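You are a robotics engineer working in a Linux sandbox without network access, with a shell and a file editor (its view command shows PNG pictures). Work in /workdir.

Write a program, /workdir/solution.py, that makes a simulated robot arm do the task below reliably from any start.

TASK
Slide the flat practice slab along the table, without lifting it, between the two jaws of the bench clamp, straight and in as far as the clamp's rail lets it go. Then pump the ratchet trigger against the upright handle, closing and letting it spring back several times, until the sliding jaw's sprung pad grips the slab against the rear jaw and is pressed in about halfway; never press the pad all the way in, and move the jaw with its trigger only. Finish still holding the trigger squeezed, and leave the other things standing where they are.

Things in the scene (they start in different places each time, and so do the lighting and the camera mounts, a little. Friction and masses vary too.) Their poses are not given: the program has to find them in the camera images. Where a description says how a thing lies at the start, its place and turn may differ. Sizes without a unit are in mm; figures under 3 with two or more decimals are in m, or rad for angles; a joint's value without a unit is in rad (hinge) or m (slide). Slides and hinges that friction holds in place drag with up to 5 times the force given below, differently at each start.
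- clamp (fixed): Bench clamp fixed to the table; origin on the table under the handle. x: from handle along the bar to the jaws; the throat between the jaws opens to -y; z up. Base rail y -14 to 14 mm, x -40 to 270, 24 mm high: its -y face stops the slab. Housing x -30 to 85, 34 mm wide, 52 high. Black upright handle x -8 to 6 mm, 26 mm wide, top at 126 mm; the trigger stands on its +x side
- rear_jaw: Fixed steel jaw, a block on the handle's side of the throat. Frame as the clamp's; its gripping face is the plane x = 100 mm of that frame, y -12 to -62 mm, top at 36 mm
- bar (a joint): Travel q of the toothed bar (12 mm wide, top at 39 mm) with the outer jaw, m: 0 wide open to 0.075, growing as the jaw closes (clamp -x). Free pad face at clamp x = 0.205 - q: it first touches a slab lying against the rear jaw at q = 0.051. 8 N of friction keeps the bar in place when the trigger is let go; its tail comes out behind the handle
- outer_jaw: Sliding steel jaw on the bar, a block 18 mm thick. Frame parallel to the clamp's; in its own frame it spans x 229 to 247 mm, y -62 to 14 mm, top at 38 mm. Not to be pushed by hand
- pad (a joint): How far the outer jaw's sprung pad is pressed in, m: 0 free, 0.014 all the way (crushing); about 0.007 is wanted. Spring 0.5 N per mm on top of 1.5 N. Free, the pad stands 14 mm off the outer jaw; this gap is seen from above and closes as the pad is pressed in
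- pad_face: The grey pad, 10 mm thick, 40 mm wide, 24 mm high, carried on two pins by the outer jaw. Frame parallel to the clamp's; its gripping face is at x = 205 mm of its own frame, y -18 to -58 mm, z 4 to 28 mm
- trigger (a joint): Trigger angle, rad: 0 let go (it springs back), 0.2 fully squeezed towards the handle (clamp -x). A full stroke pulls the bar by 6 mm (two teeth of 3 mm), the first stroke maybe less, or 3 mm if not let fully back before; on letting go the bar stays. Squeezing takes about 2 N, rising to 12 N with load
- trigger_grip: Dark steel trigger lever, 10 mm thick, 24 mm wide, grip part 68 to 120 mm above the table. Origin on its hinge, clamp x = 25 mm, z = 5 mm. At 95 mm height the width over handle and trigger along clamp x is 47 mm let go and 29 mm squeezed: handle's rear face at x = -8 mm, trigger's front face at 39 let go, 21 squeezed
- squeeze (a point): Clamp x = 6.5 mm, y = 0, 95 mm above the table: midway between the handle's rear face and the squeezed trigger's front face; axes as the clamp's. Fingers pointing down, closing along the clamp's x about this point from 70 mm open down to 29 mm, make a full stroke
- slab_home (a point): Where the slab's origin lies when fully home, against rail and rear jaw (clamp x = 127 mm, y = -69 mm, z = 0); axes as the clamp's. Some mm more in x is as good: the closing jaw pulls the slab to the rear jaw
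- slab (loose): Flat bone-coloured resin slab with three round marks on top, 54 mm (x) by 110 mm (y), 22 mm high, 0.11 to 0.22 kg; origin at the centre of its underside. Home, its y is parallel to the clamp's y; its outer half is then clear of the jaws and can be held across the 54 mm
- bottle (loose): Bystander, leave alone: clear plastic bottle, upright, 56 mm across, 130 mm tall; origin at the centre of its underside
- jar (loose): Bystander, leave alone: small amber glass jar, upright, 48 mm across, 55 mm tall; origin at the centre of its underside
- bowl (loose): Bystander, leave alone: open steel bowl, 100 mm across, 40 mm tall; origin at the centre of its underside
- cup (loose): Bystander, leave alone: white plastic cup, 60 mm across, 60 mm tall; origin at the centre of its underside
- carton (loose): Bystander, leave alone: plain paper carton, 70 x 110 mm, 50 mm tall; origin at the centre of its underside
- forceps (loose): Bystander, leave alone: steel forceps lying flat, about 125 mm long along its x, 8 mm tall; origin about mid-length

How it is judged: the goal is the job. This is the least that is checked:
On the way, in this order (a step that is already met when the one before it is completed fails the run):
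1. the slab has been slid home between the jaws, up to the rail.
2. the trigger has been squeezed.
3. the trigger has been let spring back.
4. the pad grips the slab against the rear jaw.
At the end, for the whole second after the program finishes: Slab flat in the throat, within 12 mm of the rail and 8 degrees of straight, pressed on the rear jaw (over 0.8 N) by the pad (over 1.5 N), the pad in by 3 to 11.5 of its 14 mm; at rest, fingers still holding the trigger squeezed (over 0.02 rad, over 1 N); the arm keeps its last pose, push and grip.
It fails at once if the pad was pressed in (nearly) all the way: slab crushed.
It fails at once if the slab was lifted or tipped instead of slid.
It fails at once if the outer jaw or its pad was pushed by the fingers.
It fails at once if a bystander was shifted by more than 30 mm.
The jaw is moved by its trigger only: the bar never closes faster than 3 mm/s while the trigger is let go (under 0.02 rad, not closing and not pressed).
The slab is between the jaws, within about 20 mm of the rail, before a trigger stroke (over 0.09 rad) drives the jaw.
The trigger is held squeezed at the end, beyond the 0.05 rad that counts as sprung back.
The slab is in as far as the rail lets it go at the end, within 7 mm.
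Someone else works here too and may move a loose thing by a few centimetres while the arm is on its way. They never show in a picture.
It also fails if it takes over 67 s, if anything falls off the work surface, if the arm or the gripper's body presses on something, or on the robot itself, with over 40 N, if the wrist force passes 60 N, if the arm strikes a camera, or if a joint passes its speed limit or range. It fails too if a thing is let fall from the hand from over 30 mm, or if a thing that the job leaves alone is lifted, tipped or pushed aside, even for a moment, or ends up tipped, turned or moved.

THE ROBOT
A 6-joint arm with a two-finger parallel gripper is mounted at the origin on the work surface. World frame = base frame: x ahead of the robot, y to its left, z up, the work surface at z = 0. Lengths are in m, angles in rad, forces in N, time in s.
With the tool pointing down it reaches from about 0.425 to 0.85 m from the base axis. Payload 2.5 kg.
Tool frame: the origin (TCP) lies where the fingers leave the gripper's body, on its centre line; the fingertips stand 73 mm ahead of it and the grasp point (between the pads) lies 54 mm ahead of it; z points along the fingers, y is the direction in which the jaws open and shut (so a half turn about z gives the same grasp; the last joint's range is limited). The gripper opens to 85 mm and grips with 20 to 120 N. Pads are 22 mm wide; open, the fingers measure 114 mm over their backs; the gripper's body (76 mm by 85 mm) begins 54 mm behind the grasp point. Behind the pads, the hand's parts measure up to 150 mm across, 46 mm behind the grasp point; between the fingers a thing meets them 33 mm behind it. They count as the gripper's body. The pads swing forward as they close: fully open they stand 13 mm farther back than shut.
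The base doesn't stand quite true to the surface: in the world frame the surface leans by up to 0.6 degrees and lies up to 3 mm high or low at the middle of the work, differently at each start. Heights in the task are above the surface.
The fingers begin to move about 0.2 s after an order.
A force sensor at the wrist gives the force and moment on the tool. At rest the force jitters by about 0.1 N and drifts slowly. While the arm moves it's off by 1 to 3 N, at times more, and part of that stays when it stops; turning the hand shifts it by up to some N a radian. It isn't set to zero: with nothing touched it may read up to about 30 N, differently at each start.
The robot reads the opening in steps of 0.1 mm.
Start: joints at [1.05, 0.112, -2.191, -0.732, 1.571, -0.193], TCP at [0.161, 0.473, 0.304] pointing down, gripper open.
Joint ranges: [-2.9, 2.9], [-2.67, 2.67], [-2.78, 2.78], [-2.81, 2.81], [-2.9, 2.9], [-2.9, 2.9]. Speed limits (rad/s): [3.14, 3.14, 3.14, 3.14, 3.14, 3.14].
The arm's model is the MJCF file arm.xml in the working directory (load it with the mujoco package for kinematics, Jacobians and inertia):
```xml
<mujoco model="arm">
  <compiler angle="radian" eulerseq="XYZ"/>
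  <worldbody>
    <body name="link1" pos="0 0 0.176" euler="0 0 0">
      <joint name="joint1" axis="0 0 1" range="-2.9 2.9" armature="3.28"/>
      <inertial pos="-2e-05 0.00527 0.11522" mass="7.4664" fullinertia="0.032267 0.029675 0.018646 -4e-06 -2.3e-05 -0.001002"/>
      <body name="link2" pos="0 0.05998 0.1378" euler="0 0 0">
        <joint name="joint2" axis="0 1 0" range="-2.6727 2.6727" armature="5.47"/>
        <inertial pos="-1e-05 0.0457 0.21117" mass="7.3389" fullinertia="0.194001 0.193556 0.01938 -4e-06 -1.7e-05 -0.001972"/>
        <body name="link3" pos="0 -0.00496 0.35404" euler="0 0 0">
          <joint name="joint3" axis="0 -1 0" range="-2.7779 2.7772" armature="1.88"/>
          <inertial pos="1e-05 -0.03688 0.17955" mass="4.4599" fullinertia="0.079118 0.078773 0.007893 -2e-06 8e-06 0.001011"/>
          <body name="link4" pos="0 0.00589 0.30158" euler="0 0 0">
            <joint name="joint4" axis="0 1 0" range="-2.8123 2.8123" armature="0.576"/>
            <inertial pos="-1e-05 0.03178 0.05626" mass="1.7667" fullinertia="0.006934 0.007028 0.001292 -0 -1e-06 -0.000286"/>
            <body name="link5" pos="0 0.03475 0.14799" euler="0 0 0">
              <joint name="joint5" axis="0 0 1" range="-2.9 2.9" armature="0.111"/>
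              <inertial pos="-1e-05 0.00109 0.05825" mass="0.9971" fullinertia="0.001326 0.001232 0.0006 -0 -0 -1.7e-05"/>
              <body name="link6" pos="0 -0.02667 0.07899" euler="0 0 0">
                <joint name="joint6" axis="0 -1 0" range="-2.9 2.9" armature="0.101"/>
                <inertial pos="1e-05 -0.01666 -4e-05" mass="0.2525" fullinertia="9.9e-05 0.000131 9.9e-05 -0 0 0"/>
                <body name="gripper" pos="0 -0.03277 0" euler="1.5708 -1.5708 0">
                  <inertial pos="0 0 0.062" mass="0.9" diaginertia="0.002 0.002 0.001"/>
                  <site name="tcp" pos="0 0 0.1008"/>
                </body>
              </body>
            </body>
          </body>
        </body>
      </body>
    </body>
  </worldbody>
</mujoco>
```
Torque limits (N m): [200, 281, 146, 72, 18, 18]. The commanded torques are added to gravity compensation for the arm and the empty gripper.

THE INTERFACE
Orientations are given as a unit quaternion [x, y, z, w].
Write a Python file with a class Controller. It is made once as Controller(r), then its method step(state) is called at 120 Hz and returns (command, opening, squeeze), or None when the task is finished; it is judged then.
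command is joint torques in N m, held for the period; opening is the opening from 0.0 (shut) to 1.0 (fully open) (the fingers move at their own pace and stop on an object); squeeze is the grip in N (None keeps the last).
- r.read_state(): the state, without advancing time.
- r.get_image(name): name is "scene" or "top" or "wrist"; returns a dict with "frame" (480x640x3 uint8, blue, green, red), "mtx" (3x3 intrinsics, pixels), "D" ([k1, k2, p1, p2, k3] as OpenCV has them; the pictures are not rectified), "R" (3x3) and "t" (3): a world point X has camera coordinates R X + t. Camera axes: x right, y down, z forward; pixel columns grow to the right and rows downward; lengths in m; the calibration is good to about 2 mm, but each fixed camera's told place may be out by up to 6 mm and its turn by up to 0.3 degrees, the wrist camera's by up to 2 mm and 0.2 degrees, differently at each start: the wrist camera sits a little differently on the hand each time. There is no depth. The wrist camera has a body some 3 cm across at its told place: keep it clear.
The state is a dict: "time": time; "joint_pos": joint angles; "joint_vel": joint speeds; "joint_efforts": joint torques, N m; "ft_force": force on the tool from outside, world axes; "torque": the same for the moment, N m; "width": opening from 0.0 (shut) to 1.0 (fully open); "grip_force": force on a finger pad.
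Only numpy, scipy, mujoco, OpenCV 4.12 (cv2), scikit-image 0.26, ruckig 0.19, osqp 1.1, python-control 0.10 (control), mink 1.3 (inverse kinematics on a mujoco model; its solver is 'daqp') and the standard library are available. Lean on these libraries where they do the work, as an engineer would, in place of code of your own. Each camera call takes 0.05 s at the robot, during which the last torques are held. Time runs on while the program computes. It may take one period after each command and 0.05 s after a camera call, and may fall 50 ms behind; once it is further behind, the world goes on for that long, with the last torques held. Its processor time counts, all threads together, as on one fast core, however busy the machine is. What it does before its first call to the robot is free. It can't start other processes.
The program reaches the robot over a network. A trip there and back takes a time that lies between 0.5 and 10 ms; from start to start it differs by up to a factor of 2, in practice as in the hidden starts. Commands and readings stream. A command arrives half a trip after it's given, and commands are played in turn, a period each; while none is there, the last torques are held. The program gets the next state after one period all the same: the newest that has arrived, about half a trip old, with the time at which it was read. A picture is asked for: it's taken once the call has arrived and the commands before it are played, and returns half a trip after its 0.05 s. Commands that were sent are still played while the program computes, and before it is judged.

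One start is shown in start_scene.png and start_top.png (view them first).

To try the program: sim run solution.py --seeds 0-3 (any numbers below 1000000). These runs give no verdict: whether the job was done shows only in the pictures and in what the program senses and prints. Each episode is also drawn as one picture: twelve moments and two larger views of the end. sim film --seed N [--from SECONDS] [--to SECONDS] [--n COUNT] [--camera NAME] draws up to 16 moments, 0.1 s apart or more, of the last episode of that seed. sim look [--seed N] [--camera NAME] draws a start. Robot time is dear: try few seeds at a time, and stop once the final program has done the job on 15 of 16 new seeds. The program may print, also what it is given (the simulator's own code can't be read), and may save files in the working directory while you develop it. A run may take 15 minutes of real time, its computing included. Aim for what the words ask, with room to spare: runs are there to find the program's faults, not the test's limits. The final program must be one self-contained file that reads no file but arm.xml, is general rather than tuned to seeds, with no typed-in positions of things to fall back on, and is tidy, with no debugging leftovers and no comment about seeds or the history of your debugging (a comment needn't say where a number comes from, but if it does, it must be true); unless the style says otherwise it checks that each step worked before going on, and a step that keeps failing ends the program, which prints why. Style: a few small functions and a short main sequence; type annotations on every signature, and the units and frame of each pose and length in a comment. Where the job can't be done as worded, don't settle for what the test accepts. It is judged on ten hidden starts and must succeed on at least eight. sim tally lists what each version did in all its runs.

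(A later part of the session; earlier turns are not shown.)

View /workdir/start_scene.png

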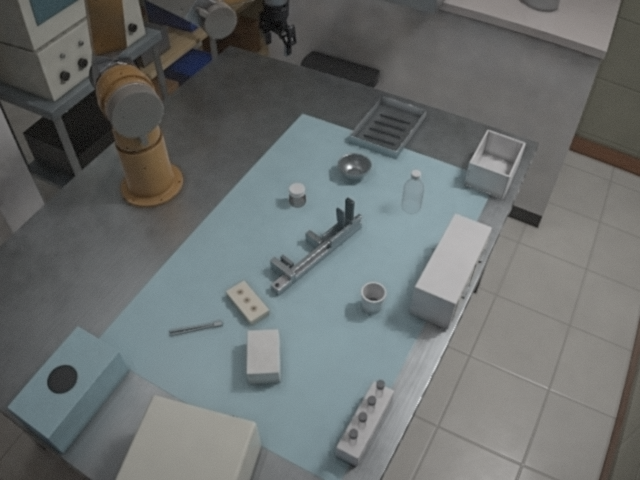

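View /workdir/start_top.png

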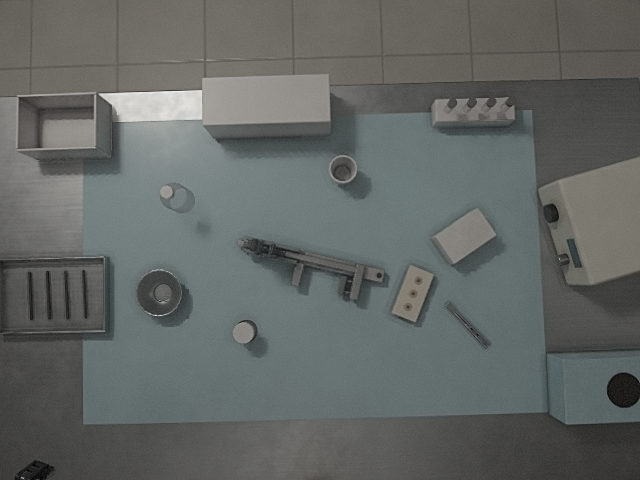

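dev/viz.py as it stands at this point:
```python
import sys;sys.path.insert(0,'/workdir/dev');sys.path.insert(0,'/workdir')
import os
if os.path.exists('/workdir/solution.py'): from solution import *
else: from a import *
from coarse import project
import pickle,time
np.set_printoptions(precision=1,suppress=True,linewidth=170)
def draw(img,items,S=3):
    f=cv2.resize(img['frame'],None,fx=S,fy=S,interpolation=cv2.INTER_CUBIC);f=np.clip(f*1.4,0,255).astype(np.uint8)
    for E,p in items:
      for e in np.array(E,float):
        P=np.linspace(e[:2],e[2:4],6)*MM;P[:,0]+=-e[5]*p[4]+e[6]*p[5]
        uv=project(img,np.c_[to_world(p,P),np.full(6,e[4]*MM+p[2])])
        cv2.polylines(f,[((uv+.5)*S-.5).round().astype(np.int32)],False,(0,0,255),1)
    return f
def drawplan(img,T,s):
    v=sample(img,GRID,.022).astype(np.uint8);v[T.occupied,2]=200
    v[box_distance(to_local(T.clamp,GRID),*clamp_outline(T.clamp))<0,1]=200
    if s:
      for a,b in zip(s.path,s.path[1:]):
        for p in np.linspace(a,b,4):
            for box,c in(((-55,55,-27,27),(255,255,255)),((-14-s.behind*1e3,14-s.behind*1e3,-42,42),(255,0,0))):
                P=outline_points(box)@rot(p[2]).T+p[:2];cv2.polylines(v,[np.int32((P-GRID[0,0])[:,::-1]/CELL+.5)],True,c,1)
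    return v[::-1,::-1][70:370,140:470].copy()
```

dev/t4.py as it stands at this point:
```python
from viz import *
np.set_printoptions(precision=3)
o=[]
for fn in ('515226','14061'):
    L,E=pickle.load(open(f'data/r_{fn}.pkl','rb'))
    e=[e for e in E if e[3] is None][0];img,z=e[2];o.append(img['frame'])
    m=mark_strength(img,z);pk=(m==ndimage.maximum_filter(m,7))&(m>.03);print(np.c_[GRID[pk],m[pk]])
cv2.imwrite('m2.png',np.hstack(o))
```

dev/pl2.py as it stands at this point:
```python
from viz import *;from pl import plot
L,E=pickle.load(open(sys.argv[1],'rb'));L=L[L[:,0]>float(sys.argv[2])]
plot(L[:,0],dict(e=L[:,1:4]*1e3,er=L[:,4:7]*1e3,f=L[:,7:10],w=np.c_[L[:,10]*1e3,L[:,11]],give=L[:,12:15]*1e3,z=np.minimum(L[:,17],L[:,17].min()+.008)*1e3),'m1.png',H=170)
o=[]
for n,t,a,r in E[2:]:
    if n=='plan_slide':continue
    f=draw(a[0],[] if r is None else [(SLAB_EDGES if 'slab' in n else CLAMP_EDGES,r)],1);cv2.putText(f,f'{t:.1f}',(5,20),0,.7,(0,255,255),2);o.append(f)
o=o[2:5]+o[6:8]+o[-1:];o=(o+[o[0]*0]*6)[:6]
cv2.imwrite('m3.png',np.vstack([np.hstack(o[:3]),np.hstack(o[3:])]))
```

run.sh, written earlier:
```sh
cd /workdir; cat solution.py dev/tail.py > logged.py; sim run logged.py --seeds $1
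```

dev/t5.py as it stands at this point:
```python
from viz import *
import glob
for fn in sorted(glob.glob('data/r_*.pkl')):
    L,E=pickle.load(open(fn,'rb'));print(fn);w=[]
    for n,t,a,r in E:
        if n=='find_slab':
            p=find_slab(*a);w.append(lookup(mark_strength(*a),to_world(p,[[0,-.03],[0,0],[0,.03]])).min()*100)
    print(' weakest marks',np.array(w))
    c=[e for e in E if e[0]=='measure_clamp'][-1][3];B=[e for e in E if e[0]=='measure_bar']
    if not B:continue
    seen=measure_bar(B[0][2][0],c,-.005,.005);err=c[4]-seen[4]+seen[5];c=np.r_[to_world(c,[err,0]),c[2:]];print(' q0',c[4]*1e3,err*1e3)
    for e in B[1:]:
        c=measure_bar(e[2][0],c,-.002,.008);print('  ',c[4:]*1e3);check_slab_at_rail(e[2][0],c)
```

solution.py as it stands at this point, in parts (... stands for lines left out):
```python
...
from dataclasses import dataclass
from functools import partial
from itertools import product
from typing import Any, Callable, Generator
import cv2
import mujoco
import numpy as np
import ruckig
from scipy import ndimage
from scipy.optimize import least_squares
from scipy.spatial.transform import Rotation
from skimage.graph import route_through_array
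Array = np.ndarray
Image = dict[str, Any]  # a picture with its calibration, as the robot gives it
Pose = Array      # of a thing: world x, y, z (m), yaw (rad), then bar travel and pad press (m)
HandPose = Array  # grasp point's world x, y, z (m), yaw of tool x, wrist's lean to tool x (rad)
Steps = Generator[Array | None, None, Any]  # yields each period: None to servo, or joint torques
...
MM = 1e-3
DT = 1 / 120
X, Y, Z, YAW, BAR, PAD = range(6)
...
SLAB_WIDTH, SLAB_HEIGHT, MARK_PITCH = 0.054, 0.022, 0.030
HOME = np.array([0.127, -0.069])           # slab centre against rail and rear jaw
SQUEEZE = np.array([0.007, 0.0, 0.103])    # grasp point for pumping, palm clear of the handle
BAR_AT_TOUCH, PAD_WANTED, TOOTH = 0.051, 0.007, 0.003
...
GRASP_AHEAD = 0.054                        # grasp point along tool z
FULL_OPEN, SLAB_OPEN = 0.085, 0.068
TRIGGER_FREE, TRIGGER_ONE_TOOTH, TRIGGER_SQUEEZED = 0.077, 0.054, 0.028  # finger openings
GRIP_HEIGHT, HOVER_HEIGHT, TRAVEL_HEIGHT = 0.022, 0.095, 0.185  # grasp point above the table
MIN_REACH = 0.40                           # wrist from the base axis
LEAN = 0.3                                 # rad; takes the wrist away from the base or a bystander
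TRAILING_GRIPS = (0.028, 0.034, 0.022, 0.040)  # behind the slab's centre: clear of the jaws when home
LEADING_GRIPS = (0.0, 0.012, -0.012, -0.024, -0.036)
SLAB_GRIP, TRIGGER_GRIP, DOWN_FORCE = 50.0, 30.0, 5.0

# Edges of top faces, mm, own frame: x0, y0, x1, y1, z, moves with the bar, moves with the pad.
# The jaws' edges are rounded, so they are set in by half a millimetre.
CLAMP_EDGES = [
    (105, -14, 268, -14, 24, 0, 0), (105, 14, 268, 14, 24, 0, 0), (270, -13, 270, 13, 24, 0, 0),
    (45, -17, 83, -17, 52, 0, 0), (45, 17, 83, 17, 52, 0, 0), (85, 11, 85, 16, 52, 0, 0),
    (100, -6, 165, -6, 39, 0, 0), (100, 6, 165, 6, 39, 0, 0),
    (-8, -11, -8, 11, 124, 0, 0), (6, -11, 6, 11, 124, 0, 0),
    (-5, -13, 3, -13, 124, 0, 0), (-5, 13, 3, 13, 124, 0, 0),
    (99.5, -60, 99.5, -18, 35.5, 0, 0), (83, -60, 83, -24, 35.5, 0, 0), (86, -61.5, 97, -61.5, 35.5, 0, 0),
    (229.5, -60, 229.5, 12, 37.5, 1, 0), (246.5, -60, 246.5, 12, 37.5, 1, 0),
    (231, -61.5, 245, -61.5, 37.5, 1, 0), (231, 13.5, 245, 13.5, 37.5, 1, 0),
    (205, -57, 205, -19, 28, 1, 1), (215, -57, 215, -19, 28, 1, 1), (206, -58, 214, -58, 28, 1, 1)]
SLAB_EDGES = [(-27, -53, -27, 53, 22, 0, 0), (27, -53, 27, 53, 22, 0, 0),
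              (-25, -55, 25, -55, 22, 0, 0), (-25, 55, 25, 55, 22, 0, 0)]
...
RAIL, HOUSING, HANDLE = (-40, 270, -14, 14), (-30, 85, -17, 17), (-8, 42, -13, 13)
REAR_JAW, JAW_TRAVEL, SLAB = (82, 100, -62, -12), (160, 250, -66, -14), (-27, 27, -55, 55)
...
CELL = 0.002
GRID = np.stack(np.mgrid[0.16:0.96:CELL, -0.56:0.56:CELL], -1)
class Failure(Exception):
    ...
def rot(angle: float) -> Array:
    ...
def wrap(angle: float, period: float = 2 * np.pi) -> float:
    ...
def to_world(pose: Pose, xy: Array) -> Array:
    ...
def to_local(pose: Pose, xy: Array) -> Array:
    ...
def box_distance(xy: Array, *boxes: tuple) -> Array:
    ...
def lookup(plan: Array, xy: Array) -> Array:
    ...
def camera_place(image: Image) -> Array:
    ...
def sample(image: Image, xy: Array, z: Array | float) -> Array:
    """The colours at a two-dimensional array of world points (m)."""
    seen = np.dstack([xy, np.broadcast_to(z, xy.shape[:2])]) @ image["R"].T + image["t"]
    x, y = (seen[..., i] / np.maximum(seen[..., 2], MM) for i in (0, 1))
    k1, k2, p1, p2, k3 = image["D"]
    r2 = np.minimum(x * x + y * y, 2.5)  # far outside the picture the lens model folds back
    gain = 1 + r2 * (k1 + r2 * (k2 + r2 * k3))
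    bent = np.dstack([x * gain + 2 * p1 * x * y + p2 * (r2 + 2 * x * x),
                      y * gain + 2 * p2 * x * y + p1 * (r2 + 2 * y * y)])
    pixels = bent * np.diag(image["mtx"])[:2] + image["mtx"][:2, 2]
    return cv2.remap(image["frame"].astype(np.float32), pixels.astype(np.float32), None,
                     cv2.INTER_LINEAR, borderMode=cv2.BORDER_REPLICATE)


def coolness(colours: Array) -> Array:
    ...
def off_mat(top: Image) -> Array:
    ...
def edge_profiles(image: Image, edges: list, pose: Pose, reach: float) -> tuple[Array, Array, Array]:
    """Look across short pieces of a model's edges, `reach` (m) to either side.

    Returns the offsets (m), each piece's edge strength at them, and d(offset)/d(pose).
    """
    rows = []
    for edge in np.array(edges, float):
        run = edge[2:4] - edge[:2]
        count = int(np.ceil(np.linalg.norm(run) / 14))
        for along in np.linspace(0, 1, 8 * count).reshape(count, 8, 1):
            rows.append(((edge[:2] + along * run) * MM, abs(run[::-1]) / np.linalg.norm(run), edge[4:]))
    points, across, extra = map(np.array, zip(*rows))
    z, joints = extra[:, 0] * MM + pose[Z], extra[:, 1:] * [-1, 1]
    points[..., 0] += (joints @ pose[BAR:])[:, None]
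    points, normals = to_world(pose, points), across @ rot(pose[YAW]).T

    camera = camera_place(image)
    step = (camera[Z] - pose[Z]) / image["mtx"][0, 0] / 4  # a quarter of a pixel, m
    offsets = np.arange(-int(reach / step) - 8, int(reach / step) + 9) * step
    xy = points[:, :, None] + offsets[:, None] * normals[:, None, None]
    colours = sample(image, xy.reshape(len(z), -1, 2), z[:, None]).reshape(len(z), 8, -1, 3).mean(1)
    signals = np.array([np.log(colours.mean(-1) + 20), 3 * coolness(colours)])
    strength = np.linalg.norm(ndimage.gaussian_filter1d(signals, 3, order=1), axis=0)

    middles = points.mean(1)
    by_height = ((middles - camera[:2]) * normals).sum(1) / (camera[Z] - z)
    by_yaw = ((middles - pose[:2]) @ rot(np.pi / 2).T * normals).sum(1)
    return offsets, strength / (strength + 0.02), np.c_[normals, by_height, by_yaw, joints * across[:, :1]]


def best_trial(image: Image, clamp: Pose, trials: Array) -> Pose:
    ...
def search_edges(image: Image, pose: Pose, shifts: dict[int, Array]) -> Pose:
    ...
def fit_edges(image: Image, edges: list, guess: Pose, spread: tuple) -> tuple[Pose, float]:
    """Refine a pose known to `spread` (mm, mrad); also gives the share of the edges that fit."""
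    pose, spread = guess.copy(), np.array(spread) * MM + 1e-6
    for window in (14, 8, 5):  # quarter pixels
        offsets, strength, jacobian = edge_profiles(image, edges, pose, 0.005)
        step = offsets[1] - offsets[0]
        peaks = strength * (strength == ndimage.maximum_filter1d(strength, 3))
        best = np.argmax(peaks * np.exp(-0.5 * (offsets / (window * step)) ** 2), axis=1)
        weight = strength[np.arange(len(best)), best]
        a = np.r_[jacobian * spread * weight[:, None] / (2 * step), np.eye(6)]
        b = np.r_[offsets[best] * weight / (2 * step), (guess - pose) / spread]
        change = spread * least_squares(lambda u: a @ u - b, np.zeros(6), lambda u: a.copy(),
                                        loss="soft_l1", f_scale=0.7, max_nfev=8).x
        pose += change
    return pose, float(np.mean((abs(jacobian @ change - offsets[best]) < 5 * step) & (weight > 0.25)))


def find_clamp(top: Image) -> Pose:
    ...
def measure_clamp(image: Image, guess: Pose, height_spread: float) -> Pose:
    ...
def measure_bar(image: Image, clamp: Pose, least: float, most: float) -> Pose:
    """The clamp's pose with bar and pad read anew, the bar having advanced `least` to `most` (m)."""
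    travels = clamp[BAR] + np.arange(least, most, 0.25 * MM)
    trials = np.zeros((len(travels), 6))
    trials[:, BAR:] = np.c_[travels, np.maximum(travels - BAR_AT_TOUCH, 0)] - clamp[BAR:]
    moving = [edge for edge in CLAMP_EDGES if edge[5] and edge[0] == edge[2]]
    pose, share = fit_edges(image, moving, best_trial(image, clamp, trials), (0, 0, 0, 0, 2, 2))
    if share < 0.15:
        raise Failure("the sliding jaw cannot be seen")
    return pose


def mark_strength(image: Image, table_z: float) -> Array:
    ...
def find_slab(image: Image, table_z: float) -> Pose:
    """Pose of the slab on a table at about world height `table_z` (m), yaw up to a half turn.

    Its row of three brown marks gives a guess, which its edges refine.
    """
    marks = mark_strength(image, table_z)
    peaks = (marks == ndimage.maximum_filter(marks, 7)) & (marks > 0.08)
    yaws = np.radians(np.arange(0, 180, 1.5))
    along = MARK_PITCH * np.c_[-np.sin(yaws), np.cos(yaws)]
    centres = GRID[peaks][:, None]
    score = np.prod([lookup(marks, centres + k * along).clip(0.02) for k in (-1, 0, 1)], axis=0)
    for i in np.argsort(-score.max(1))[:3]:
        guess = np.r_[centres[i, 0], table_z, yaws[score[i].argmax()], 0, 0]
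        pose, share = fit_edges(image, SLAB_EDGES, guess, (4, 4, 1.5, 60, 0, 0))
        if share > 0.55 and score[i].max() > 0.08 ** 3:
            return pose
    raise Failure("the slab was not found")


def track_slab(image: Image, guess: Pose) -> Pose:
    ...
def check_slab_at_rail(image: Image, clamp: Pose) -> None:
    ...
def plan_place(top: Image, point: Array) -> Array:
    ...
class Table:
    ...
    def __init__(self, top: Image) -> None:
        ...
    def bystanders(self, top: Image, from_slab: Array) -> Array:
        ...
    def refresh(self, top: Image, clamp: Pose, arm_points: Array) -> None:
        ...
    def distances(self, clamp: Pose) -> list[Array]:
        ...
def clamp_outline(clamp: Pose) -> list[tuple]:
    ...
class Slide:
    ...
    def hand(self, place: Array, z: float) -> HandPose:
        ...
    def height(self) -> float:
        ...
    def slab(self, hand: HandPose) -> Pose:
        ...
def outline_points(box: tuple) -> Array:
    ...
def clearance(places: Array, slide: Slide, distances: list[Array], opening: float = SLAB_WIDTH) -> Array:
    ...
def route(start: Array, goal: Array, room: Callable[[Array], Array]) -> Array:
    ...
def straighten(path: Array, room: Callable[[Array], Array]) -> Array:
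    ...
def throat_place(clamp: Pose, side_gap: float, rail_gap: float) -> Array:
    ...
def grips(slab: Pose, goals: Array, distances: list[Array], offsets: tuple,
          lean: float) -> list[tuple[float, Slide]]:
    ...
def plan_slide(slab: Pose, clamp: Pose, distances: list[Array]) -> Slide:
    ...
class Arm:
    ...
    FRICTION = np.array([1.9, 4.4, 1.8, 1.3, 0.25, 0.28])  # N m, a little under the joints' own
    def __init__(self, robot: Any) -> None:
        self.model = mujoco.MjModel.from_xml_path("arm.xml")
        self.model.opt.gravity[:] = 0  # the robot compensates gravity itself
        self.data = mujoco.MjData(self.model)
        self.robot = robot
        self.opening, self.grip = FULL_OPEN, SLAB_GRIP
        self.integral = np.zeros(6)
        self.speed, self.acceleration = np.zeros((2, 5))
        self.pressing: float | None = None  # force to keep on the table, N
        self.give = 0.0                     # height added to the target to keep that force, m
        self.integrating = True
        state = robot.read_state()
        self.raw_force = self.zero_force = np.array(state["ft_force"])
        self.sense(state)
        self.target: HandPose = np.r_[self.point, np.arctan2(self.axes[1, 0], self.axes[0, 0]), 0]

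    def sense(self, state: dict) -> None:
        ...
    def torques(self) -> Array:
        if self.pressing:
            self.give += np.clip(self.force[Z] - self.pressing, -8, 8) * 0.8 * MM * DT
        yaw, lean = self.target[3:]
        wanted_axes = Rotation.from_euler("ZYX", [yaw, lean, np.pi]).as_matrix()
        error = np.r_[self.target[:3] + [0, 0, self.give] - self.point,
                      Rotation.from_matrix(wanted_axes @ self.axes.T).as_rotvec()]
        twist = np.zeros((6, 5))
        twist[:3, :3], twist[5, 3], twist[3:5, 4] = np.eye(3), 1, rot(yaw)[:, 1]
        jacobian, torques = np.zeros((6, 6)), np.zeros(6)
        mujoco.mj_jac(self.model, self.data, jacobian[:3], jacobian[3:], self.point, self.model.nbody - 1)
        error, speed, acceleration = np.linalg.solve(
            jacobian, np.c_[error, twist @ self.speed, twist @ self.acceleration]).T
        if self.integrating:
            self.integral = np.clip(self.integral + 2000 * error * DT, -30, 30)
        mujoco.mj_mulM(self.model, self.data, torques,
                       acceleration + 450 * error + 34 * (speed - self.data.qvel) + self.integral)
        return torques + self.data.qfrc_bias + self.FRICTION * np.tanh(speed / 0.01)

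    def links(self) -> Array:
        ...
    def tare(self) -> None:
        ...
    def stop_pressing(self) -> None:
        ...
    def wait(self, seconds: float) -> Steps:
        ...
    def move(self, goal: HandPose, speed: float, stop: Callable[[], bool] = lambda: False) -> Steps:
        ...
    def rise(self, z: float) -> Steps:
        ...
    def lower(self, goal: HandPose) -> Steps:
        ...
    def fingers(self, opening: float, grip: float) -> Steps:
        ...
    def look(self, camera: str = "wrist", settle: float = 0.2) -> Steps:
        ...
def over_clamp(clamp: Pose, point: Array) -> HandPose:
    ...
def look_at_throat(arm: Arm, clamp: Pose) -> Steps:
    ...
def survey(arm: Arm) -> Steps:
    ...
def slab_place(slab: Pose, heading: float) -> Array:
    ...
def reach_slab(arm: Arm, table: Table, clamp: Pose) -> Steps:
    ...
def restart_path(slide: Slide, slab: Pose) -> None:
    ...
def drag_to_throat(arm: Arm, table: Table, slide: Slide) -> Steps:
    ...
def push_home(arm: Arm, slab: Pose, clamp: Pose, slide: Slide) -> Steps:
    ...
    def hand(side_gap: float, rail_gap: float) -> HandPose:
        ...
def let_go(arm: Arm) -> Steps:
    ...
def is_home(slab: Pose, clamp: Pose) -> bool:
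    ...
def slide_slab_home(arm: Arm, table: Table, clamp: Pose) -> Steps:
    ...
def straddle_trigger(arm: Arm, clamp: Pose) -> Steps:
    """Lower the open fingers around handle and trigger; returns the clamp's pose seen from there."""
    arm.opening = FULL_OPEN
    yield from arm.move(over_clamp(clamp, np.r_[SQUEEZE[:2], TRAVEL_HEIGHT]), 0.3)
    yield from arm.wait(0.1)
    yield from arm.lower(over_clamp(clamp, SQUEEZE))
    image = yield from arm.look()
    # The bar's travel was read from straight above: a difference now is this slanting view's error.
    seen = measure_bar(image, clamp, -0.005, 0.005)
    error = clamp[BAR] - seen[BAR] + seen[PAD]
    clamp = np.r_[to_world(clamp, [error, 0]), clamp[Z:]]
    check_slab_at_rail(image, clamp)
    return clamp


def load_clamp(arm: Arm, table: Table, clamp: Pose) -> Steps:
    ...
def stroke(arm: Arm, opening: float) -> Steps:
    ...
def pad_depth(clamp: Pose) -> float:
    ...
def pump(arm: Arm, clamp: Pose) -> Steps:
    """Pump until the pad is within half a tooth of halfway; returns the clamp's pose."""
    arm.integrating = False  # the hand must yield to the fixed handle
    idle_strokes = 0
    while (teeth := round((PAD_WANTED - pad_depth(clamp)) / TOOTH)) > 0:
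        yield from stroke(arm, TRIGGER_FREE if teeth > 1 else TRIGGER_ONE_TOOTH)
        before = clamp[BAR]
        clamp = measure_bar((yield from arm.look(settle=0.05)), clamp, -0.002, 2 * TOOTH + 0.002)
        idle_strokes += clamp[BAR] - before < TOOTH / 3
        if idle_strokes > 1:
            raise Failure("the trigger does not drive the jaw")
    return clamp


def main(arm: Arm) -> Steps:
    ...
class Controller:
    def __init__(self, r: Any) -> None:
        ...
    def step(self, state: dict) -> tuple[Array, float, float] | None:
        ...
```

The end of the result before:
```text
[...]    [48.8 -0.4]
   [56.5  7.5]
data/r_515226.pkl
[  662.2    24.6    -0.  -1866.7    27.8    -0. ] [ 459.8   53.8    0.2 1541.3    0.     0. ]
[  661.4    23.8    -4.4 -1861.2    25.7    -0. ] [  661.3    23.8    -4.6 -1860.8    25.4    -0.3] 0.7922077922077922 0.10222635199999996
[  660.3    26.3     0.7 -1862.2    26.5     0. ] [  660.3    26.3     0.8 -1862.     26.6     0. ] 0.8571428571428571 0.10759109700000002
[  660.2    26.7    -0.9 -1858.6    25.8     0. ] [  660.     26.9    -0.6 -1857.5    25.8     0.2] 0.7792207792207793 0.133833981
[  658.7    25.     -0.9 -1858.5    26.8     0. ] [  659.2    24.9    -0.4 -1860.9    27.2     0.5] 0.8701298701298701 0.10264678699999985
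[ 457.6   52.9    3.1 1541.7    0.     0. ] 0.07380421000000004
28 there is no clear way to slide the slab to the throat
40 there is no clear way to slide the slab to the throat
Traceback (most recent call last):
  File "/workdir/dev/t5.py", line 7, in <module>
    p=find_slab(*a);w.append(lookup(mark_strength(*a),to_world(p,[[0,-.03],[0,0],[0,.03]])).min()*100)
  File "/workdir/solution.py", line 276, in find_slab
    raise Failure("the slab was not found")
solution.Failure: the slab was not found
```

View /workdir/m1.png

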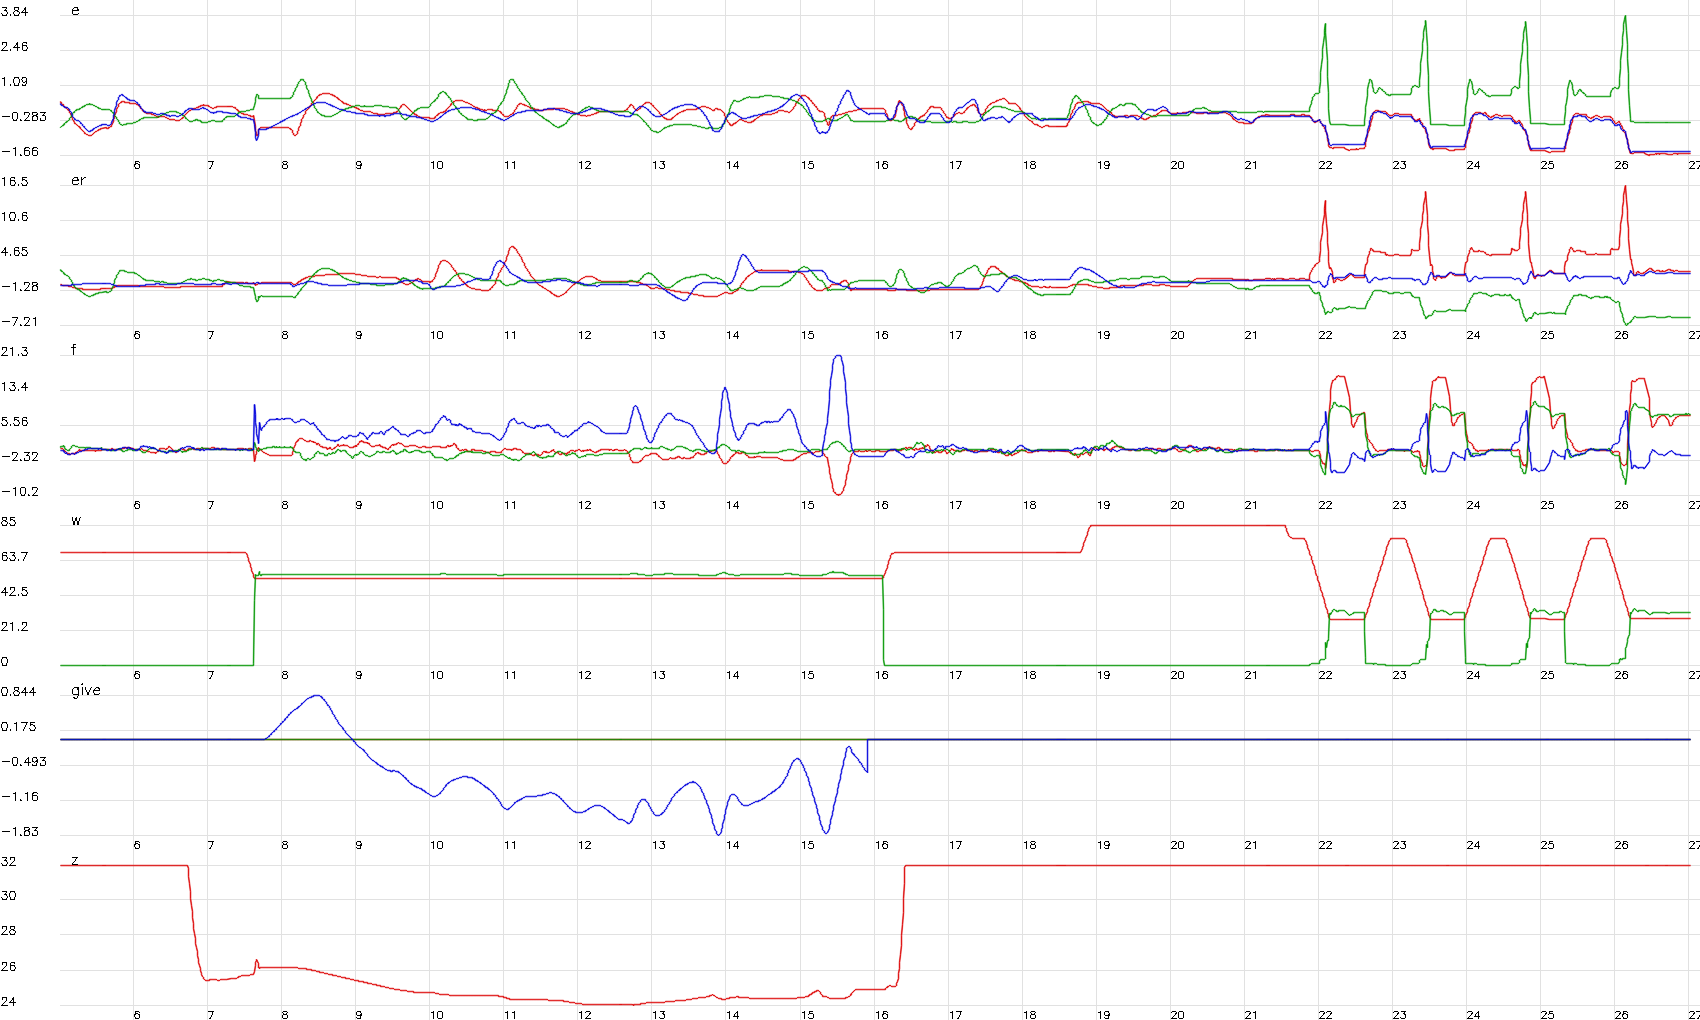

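```bash
cd /workdir; python - <<'E'
s=open('solution.py').read()
def R(a,b):
    global s
    assert a in s,a
    s=s.replace(a,b)
R('step = (camera[Z] - pose[Z]) / image["mtx"][0, 0] / 4  # a quarter of a pixel, m','step = max((camera[Z] - pose[Z]) / image["mtx"][0, 0] / 4, 0.16 * MM)  # about a quarter pixel, m')
R("# quarter pixels","# in profile steps")
R('''    travels = clamp[BAR] + np.arange(least, most, 0.25 * MM)
    trials = np.zeros((len(travels), 6))
    trials[:, BAR:] = np.c_[travels, np.maximum(travels - BAR_AT_TOUCH, 0)] - clamp[BAR:]
''','''    advance, slack = np.mgrid[least:most:0.25 * MM, -0.002:0.0021:0.5 * MM].reshape(2, -1)
    pressed = np.maximum(clamp[BAR] + advance - BAR_AT_TOUCH + slack, 0)
    trials = np.c_[np.zeros((len(advance), BAR)), advance, pressed - clamp[PAD]]
''')
open('solution.py','w').write(s)
t=open('dev/t5.py').read()
t=t.replace("c=[e for e in E if e[0]=='measure_clamp'][-1][3];","c=measure_clamp(*[e for e in E if e[0]=='measure_clamp'][-1][2]);")
open('dev/t5.py','w').write(t)
E
python dev/t5.py && sh dev/run.sh 1,32,5,58 | grep -v find_slab
```

```text
data/r_14061.pkl
 weakest marks [28.3 28.5 29.1 28.2 26.4 23.8 27.9 27.4 24.  28.2 26.3 24.4 28.7 25.9 25.7]
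data/r_248867.pkl
 weakest marks [26.3 26.9 29.3 28.1 29.7]
 q0 33.429828996152914 1.188054428227807
   [39.9  0.8]
   [45.3  0.3]
   [51.1  0.7]
   [57.7  7.2]
data/r_387644.pkl
 weakest marks [27.1 29.4 27.6 28.  20.4 29.1]
 q0 26.73147764345336 1.6930547189623673
   [33.7  0.8]
   [39.5  0.6]
   [45.7  0.8]
   [51.6  1.6]
   [57.4  7.5]
data/r_515226.pkl
Traceback (most recent call last):
  File "/workdir/dev/t5.py", line 7, in <module>
    p=find_slab(*a);w.append(lookup(mark_strength(*a),to_world(p,[[0,-.03],[0,0],[0,.03]])).min()*100)
  File "/workdir/solution.py", line 276, in find_slab
    raise Failure("the slab was not found")
solution.Failure: the slab was not found
```

```bash
cd /workdir; cat > dev/t4.py <<'E'
from viz import *
np.set_printoptions(precision=4)
L,E=pickle.load(open(f'data/r_515226.pkl','rb'))
for n,t,a,r in E:
    if n!='find_slab':continue
    try:find_slab(*a);continue
    except Failure:pass
    m=mark_strength(*a);pk=(m==ndimage.maximum_filter(m,7))&(m>.08);print(t,r,pk.sum(),np.c_[GRID[pk],m[pk]][np.argsort(-m[pk])[:6]])
    for z in (a[1],-.0005):print(fit_edges(a[0],SLAB_EDGES,np.r_[.604,-.124,z,1.823,0,0],(4,4,1.5,60,0,0)))
E
python dev/t4.py
```

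```text
3.3083 [ 0.5423 -0.208  -0.0002  1.5306  0.      0.    ] 135 [[0.446  0.196  0.3904]
 [0.162  0.034  0.3819]
 [0.484  0.154  0.3626]
 [0.456  0.554  0.3523]
 [0.166  0.55   0.345 ]
 [0.16   0.558  0.3008]]
(array([ 0.6041, -0.1243, -0.0031,  1.8433,  0.    ,  0.    ]), 0.0)
(array([ 0.6039, -0.1248, -0.0005,  1.8451,  0.    ,  0.    ]), 0.0)
```

```bash
cd /workdir; python - <<'E'
s=open('solution.py').read()
def R(a,b):
    global s
    assert a in s,a
    s=s.replace(a,b)
R(", borderMode=cv2.BORDER_REPLICATE)",")")
R("array of world points (m).","array of world points (m); black outside the picture.")
R("signals, 3, order=1), axis=0)\n","signals, 3, order=1), axis=0)\n    strength *= ndimage.minimum_filter1d(colours.sum(-1), 21) > 0  # the picture's border is no edge\n")
R("np.argsort(-score.max(1))[:3]","np.argsort(-score.max(1))[:6]")
open('solution.py','w').write(s)
E
python dev/t5.py && sh dev/run.sh 1,32,5,58 | grep -v find_slab
```

```text
data/r_14061.pkl
 weakest marks [28.3 28.5 29.1 28.2 26.4 23.8 27.9 27.4 24.  28.2 26.3 24.4 28.7 25.9 25.7]
data/r_248867.pkl
 weakest marks [26.3 26.9 29.3 28.1 29.7]
 q0 33.429828996152914 1.2383476654195773
   [40.   0.9]
   [45.4  0.3]
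   [51.2  0.6]
   [57.8  7.2]
data/r_387644.pkl
 weakest marks [27.1 29.4 27.6 28.  20.4 29.1]
 q0 26.73147764345336 1.6971984271967469
   [33.7  0.8]
   [39.7  0.8]
   [45.7  0.7]
   [51.6  1.6]
   [57.5  7.5]
data/r_515226.pkl
 weakest marks [27.  15.6 17.9 16.6 16.2 17.2 15.9 16.4 16.7 16.5 16.  16.8 16.2]
seed 1: ran (28.94 s, 0.57 s of it while the program computed)
  peaks (forces smoothed over 0.04 s; joint_speed as a share of its limit): {'wrist_N': 60.33, 'joint_speed': 0.52}
  printed:
    0.0 measure_clamp [  687.9    47.2    -0.  -1302.4    29.2     0. ] w 85.0
    2.3 measure_clamp [  690.9    43.1    -3.3 -1307.7    26.6     0. ] w 85.0
    3.4 plan 0.028 0.0 2
    8.6 track_slab [ 543.2 -211.    -0.  1531.1    0.     0. ] w 68.0
    13.5 track_slab [  604.4  -123.6     0.  -1316.      0.      0. ] w 52.5
    18.8 measure_clamp [  690.6    43.1    -2.8 -1305.8    26.9    -0. ] w 68.0
    21.7 measure_bar [  690.6    43.1    -2.8 -1305.8    25.8     1.4] w 85.0
    22.8 measure_bar [  691.2    40.7    -2.8 -1305.8    33.6     0.7] w 27.6
    24.1 measure_bar [  691.2    40.7    -2.8 -1305.8    39.5     0.6] w 27.6
    25.5 measure_bar [  691.2    40.7    -2.8 -1305.8    45.6     0.6] w 27.6
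    26.9 measure_bar [  691.2    40.7    -2.8 -1305.8    51.6     1.2] w 27.7
    28.2 measure_bar [  691.2    40.7    -2.8 -1305.8    57.5     7. ] w 27.8
    Done: the pad is in by 6.7 mm and the trigger is held.
    data/r_515226.pkl
seed 32: ran (30.71 s, 0.67 s of it while the program computed)
  peaks (forces smoothed over 0.04 s; joint_speed as a share of its limit): {'wrist_N': 38.63, 'joint_speed': 0.46}
  printed:
    0.0 measure_clamp [  662.5   188.2    -0.  -1678.3    32.9     0. ] w 85.0
    1.9 measure_clamp [  662.2   179.9     0.4 -1680.3    32.      0. ] w 85.0
    3.1 plan -0.024 0.0 2
    6.7 track_slab [ 465.9   84.     1.3 1520.8    0.     0. ] w 68.0
    10.9 plan 0.028 0.0 2
    14.4 track_slab [ 521.    58.3    1.2 1462.5    0.     0. ] w 68.0
    15.6 track_slab [  521.5    58.2     1.3 -1685.3     0.      0. ] w 52.4
    20.8 measure_clamp [  661.9   180.1     1.  -1673.5    32.2     0. ] w 68.0
    23.7 measure_bar [  661.9   180.1     1.  -1673.5    31.6     0.6] w 85.0
    24.7 measure_bar [  661.8   178.9     1.  -1673.5    39.5     0.2] w 27.5
    26.1 measure_bar [  661.8   178.9     1.  -1673.5    45.6     0.2] w 27.5
    27.4 measure_bar [  661.8   178.9     1.  -1673.5    51.6     1.1] w 27.5
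    28.8 measure_bar [  661.8   178.9     1.  -1673.5    57.5     7. ] w 27.6
    Done: the pad is in by 6.8 mm and the trigger is held.
    data/r_14061.pkl
seed 5: ran (32.99 s, 0.62 s of it while the program computed)
  peaks (forces smoothed over 0.04 s; joint_speed as a share of its limit): {'wrist_N': 34.25, 'joint_speed': 0.51}
  printed:
    0.0 measure_clamp [  549.4   194.9    -0.  -1701.4    19.6     0. ] w 85.0
    1.9 measure_clamp [  550.7   195.2    -3.2 -1703.5    17.6     0. ] w 85.0
    3.3 plan 0.028 0.3 5
    7.5 track_slab [ 503.2 -168.4   -3.6   -7.8    0.     0. ] w 68.0
    13.1 track_slab [  405.8    69.4    -1.7 -1699.4     0.      0. ] w 52.5
    19.2 measure_clamp [  550.6   195.1    -3.1 -1702.4    17.9     0. ] w 68.0
    22.0 measure_bar [  550.6   195.1    -3.1 -1702.4    17.7     1.4] w 85.0
    23.1 measure_bar [  550.4   193.6    -3.1 -1702.4    25.      1.2] w 27.7
    24.5 measure_bar [  550.4   193.6    -3.1 -1702.4    30.9     1. ] w 27.7
    25.9 measure_bar [  550.4   193.6    -3.1 -1702.4    36.9     0.9] w 27.7
    27.2 measure_bar [  550.4   193.6    -3.1 -1702.4    42.8     0.8] w 27.7
    28.6 measure_bar [  550.4   193.6    -3.1 -1702.4    48.9     0.9] w 27.7
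    30.0 measure_bar [  550.4   193.6    -3.1 -1702.4    54.7     4.7] w 27.7
    31.1 measure_bar [  550.4   193.6    -3.1 -1702.4    57.8     7.8] w 27.8
    Done: the pad is in by 7.3 mm and the trigger is held.
    data/r_382018.pkl
seed 58: ran (30.2 s, 0.62 s of it while the program computed)
  peaks (forces smoothed over 0.04 s; joint_speed as a share of its limit): {'wrist_N': 36.46, 'joint_speed': 0.53}; upsets: ['slab was moved 17 mm at 2.3 s']
  printed:
    0.0 measure_clamp [  665.7   228.5    -0.  -1743.6    28.2    -0. ] w 85.0
    1.8 measure_clamp [  666.6   234.9    -4.  -1746.3    26.     -0. ] w 85.0
    3.3 plan 0.028 0.0 6
    7.8 track_slab [ 500.7 -187.2   -3.8 2731.2    0.     0. ] w 68.0
    14.7 track_slab [  560.    112.8    -1.6 -1751.5     0.      0. ] w 52.5
    19.0 measure_clamp [  666.1   234.9    -4.1 -1743.9    26.1    -0. ] w 68.0
    21.8 measure_bar [  666.1   234.9    -4.1 -1743.9    25.5     0.9] w 85.0
    22.9 measure_bar [  665.9   233.5    -4.1 -1743.9    33.      0.6] w 27.6
    24.2 measure_bar [  665.9   233.5    -4.1 -1743.9    38.1    -0.5] w 27.6
    25.6 measure_bar [  665.9   233.5    -4.1 -1743.9    44.1    -0.5] w 27.6
    26.9 measure_bar [  665.9   233.5    -4.1 -1743.9    50.1     0.2] w 27.6
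    28.3 measure_bar [  665.9   233.5    -4.1 -1743.9    56.1     6.4] w 27.6
    Done: the pad is in by 5.7 mm and the trigger is held.
    data/r_582748.pkl
seed 1 drawn, picture: /workdir/pics/film_10_1.png
seed 5 drawn, picture: /workdir/pics/film_10_5.png
seed 32 drawn, picture: /workdir/pics/film_10_32.png
seed 58 drawn, picture: /workdir/pics/film_10_58.png
4 run
```

```bash
cd /workdir; cat > dev/pk.py <<'E'
from viz import *
for f in sys.argv[1:]:
    L,E=pickle.load(open(f,'rb'));n=np.linalg.norm(L[:,7:10],axis=1);tb=[e[1] for e in E if e[0]=='measure_bar'][0]
    print(f,[(round(float(L[m][n[m].argmax(),0]),1),L[m][n[m].argmax(),7:10]) for m in (L[:,0]<tb,L[:,0]>tb)],L[-1,7:10])
E
python dev/pk.py data/r_*.pkl; python dev/pl2.py data/r_515226.pkl 8
```

View /workdir/m1.png

```text
data/r_14061.pkl [(18.6, array([-10.5,   0. ,  16.3])), (28.7, array([13.2,  5.2, -0.3]))] [6.  4.3 1.4]
data/r_248867.pkl [(15.5, array([-10.2,   1.8,  21.3])), (22.3, array([16.6,  9.8, -5.2]))] [ 7.8  8.  -1.3]
data/r_382018.pkl [(16.1, array([-10. ,  -0.2,  17.3])), (23.0, array([14.1,  7.1, -4.2]))] [1.6 3.9 2.8]
data/r_387644.pkl [(12.6, array([-17.8,   4.5,  14.8])), (19.5, array([ 1.4, -2.7, 20.2]))] [ 8.9 -2.4  5.9]
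data/r_515226.pkl [(16.5, array([-9.8, -1.3, 11.1])), (28.2, array([-33.6,   2.2,  37.1]))] [-25.4   1.9  27.9]
data/r_582748.pkl [(16.6, array([-9.9,  1. , 14.4])), (28.2, array([17. ,  3.8, -3.4]))] [ 9.3  2.8 -1.7]
```

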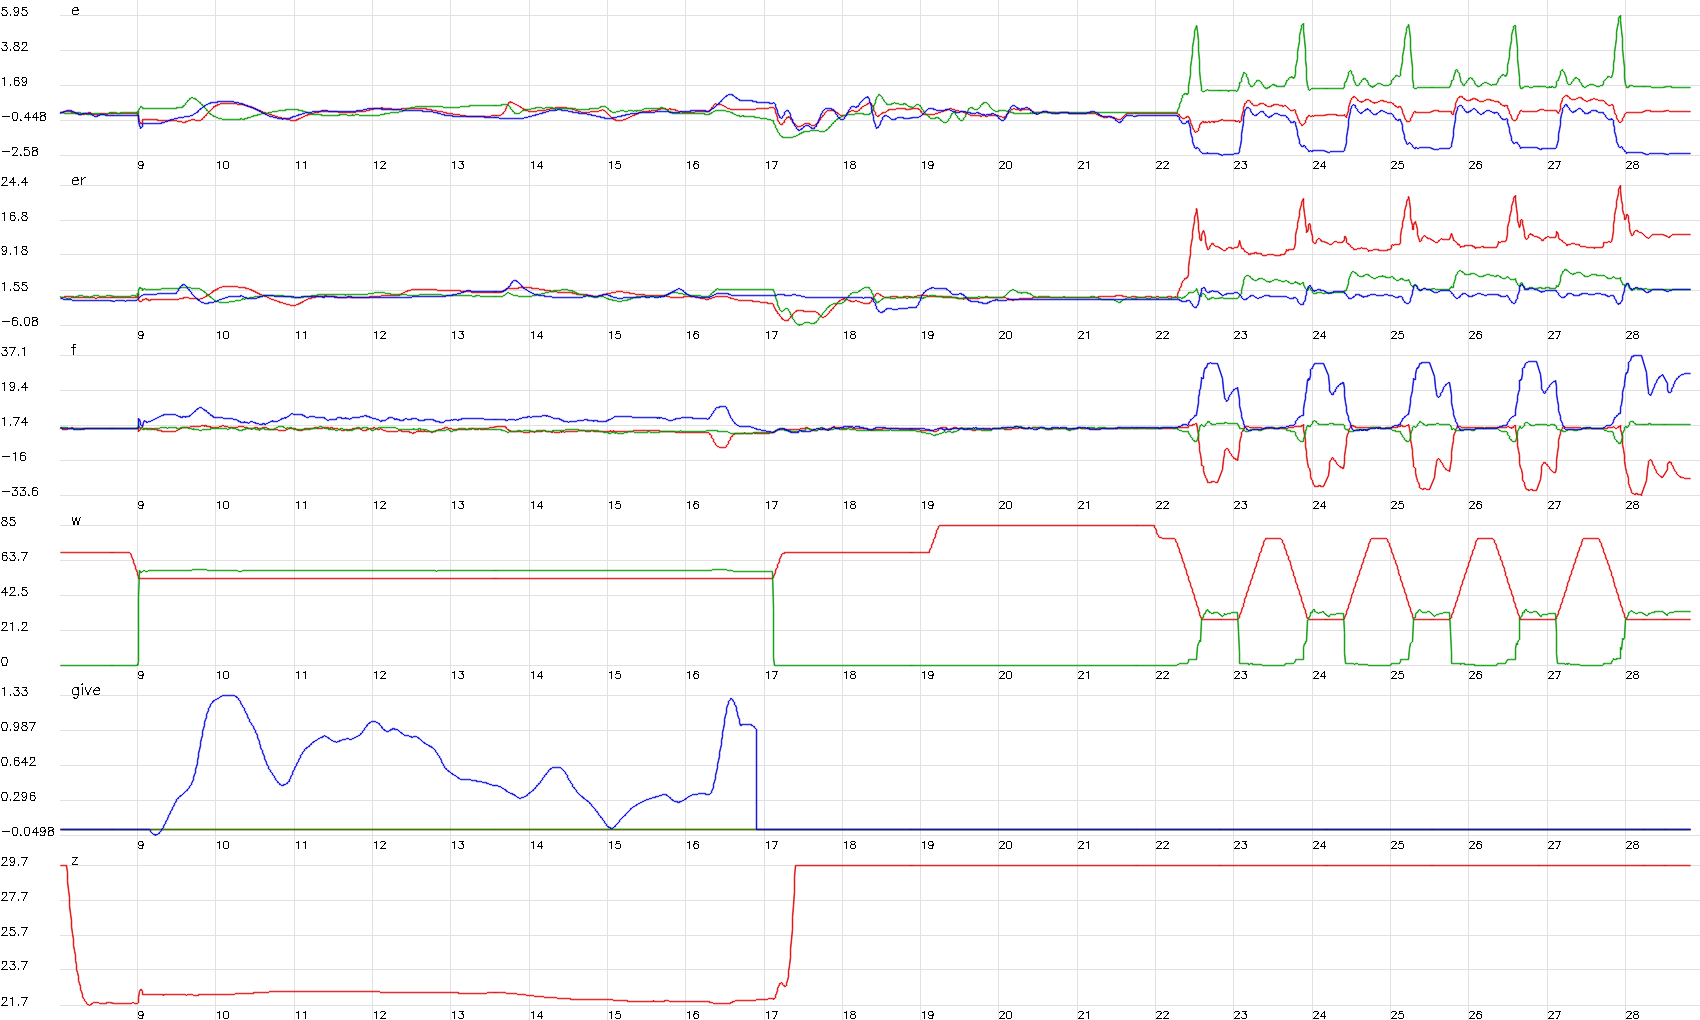

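```bash
cd /workdir; python - <<'E'
s=open('solution.py').read()
def R(a,b):
    global s
    assert a in s,a
    s=s.replace(a,b)
R("        self.integrating = True\n","        self.on_handle = False              # go slack as the fingers close on the fixed handle\n")
R('''        if self.integrating:
            self.integral = np.clip(self.integral + 2000 * error * DT, -30, 30)
        mujoco.mj_mulM(self.model, self.data, torques,
                       acceleration + 450 * error + 34 * (speed - self.data.qvel) + self.integral)
''','''        if self.on_handle:
            pull = 450 * error * np.clip((self.width - TRIGGER_SQUEEZED - MM) / 0.015, 0, 1)
        else:
            self.integral = np.clip(self.integral + 2000 * error * DT, -30, 30)
            pull = 450 * error + self.integral
        mujoco.mj_mulM(self.model, self.data, torques, acceleration + pull + 34 * (speed - self.data.qvel))
''')
R("arm.integrating = False  # the hand must yield to the fixed handle","arm.on_handle = True")
R("50.0, 30.0, 5.0","40.0, 30.0, 5.0")
R('''    seen = measure_bar(image, clamp, -0.005, 0.005)
    error = clamp[BAR] - seen[BAR] + seen[PAD]''','''    seen = measure_bar(image, clamp, -0.005, 0.005)
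    error = clamp[BAR] - seen[BAR] + seen[PAD] / 2''')
open('solution.py','w').write(s)
E
sh dev/run.sh 1,4 | grep -v _slab; python dev/pk.py $(ls -t data/r_*.pkl | head -2); python dev/pl2.py data/r_515226.pkl 8; sim tally | tail -4
```

```text
seed 1: ran (30.09 s, 0.5 s of it while the program computed)
  peaks (forces smoothed over 0.04 s; joint_speed as a share of its limit): {'wrist_N': 35.46, 'joint_speed': 0.52}
  printed:
    0.0 measure_clamp [  687.9    47.2    -0.  -1302.4    29.2     0. ] w 85.0
    2.2 measure_clamp [  690.8    43.2    -3.  -1306.6    26.7     0. ] w 85.0
    3.3 plan 0.028 0.0 2
    18.7 measure_clamp [  690.5    43.1    -2.9 -1304.5    26.8     0. ] w 68.0
    21.7 measure_bar [  690.5    43.1    -2.9 -1304.5    25.7     1.3] w 85.0
    22.7 measure_bar [  691.     41.4    -2.9 -1304.5    32.9     0.8] w 27.6
    24.1 measure_bar [  691.     41.4    -2.9 -1304.5    38.7     0.5] w 27.4
    25.5 measure_bar [  691.     41.4    -2.9 -1304.5    44.8     0.5] w 27.4
    26.8 measure_bar [  691.     41.4    -2.9 -1304.5    50.7     1. ] w 27.5
    28.2 measure_bar [  691.     41.4    -2.9 -1304.5    56.7     7. ] w 27.6
    Done: the pad is in by 6.3 mm and the trigger is held.
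    data/r_515226.pkl
seed 4: ran (30.48 s, 0.54 s of it while the program computed)
  peaks (forces smoothed over 0.04 s; joint_speed as a share of its limit): {'wrist_N': 27.99, 'joint_speed': 0.48}
  printed:
    0.0 measure_clamp [  551.5   189.4    -0.  -1830.4    33.3     0. ] w 85.0
    1.9 measure_clamp [  553.1   189.2     0.2 -1820.5    31.6    -0. ] w 85.0
    3.2 plan 0.028 0.3 7
    20.6 measure_clamp [  553.1   188.6    -0.1 -1820.8    32.1    -0. ] w 68.0
    23.5 measure_bar [  553.1   188.6    -0.1 -1820.8    30.2    -0.4] w 85.0
    24.5 measure_bar [  552.7   187.     -0.1 -1820.8    37.9    -0.4] w 28.2
    25.9 measure_bar [  552.7   187.     -0.1 -1820.8    44.1    -0.3] w 28.1
    27.2 measure_bar [  552.7   187.     -0.1 -1820.8    50.      0.3] w 28.1
    28.6 measure_bar [  552.7   187.     -0.1 -1820.8    56.      6.2] w 28.2
    Done: the pad is in by 5.6 mm and the trigger is held.
    data/r_251913.pkl
seed 1 drawn, picture: /workdir/pics/film_12_1.png
seed 4 drawn, picture: /workdir/pics/film_12_4.png
2 run
data/r_251913.pkl [(17.6, array([-9.6,  1.6, 18.5])), (24.4, array([14.2,  8.9, -7.8]))] [ 7.8  7.5 -4.7]
data/r_515226.pkl [(16.4, array([-9.6, -1.4, 10.8])), (28.0, array([-23.1,   2.6,  27.6]))] [-13.7   3.1  12.8]
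version 4, logged.py: 3 runs, on seeds 1,12,32; peak wrist force 29 N, highest fall 0 mm, largest shift of a thing to be left alone 12 mm
version 5, logged.py: 4 runs, on seeds 1,5,32,58; peak wrist force 60 N, highest fall 0 mm, largest shift of a thing to be left alone 11 mm
version 6, logged.py: 2 runs, on seeds 1,4; peak wrist force 36 N, highest fall 0 mm, largest shift of a thing to be left alone 12 mm
The program as it stands hasn't run.
```

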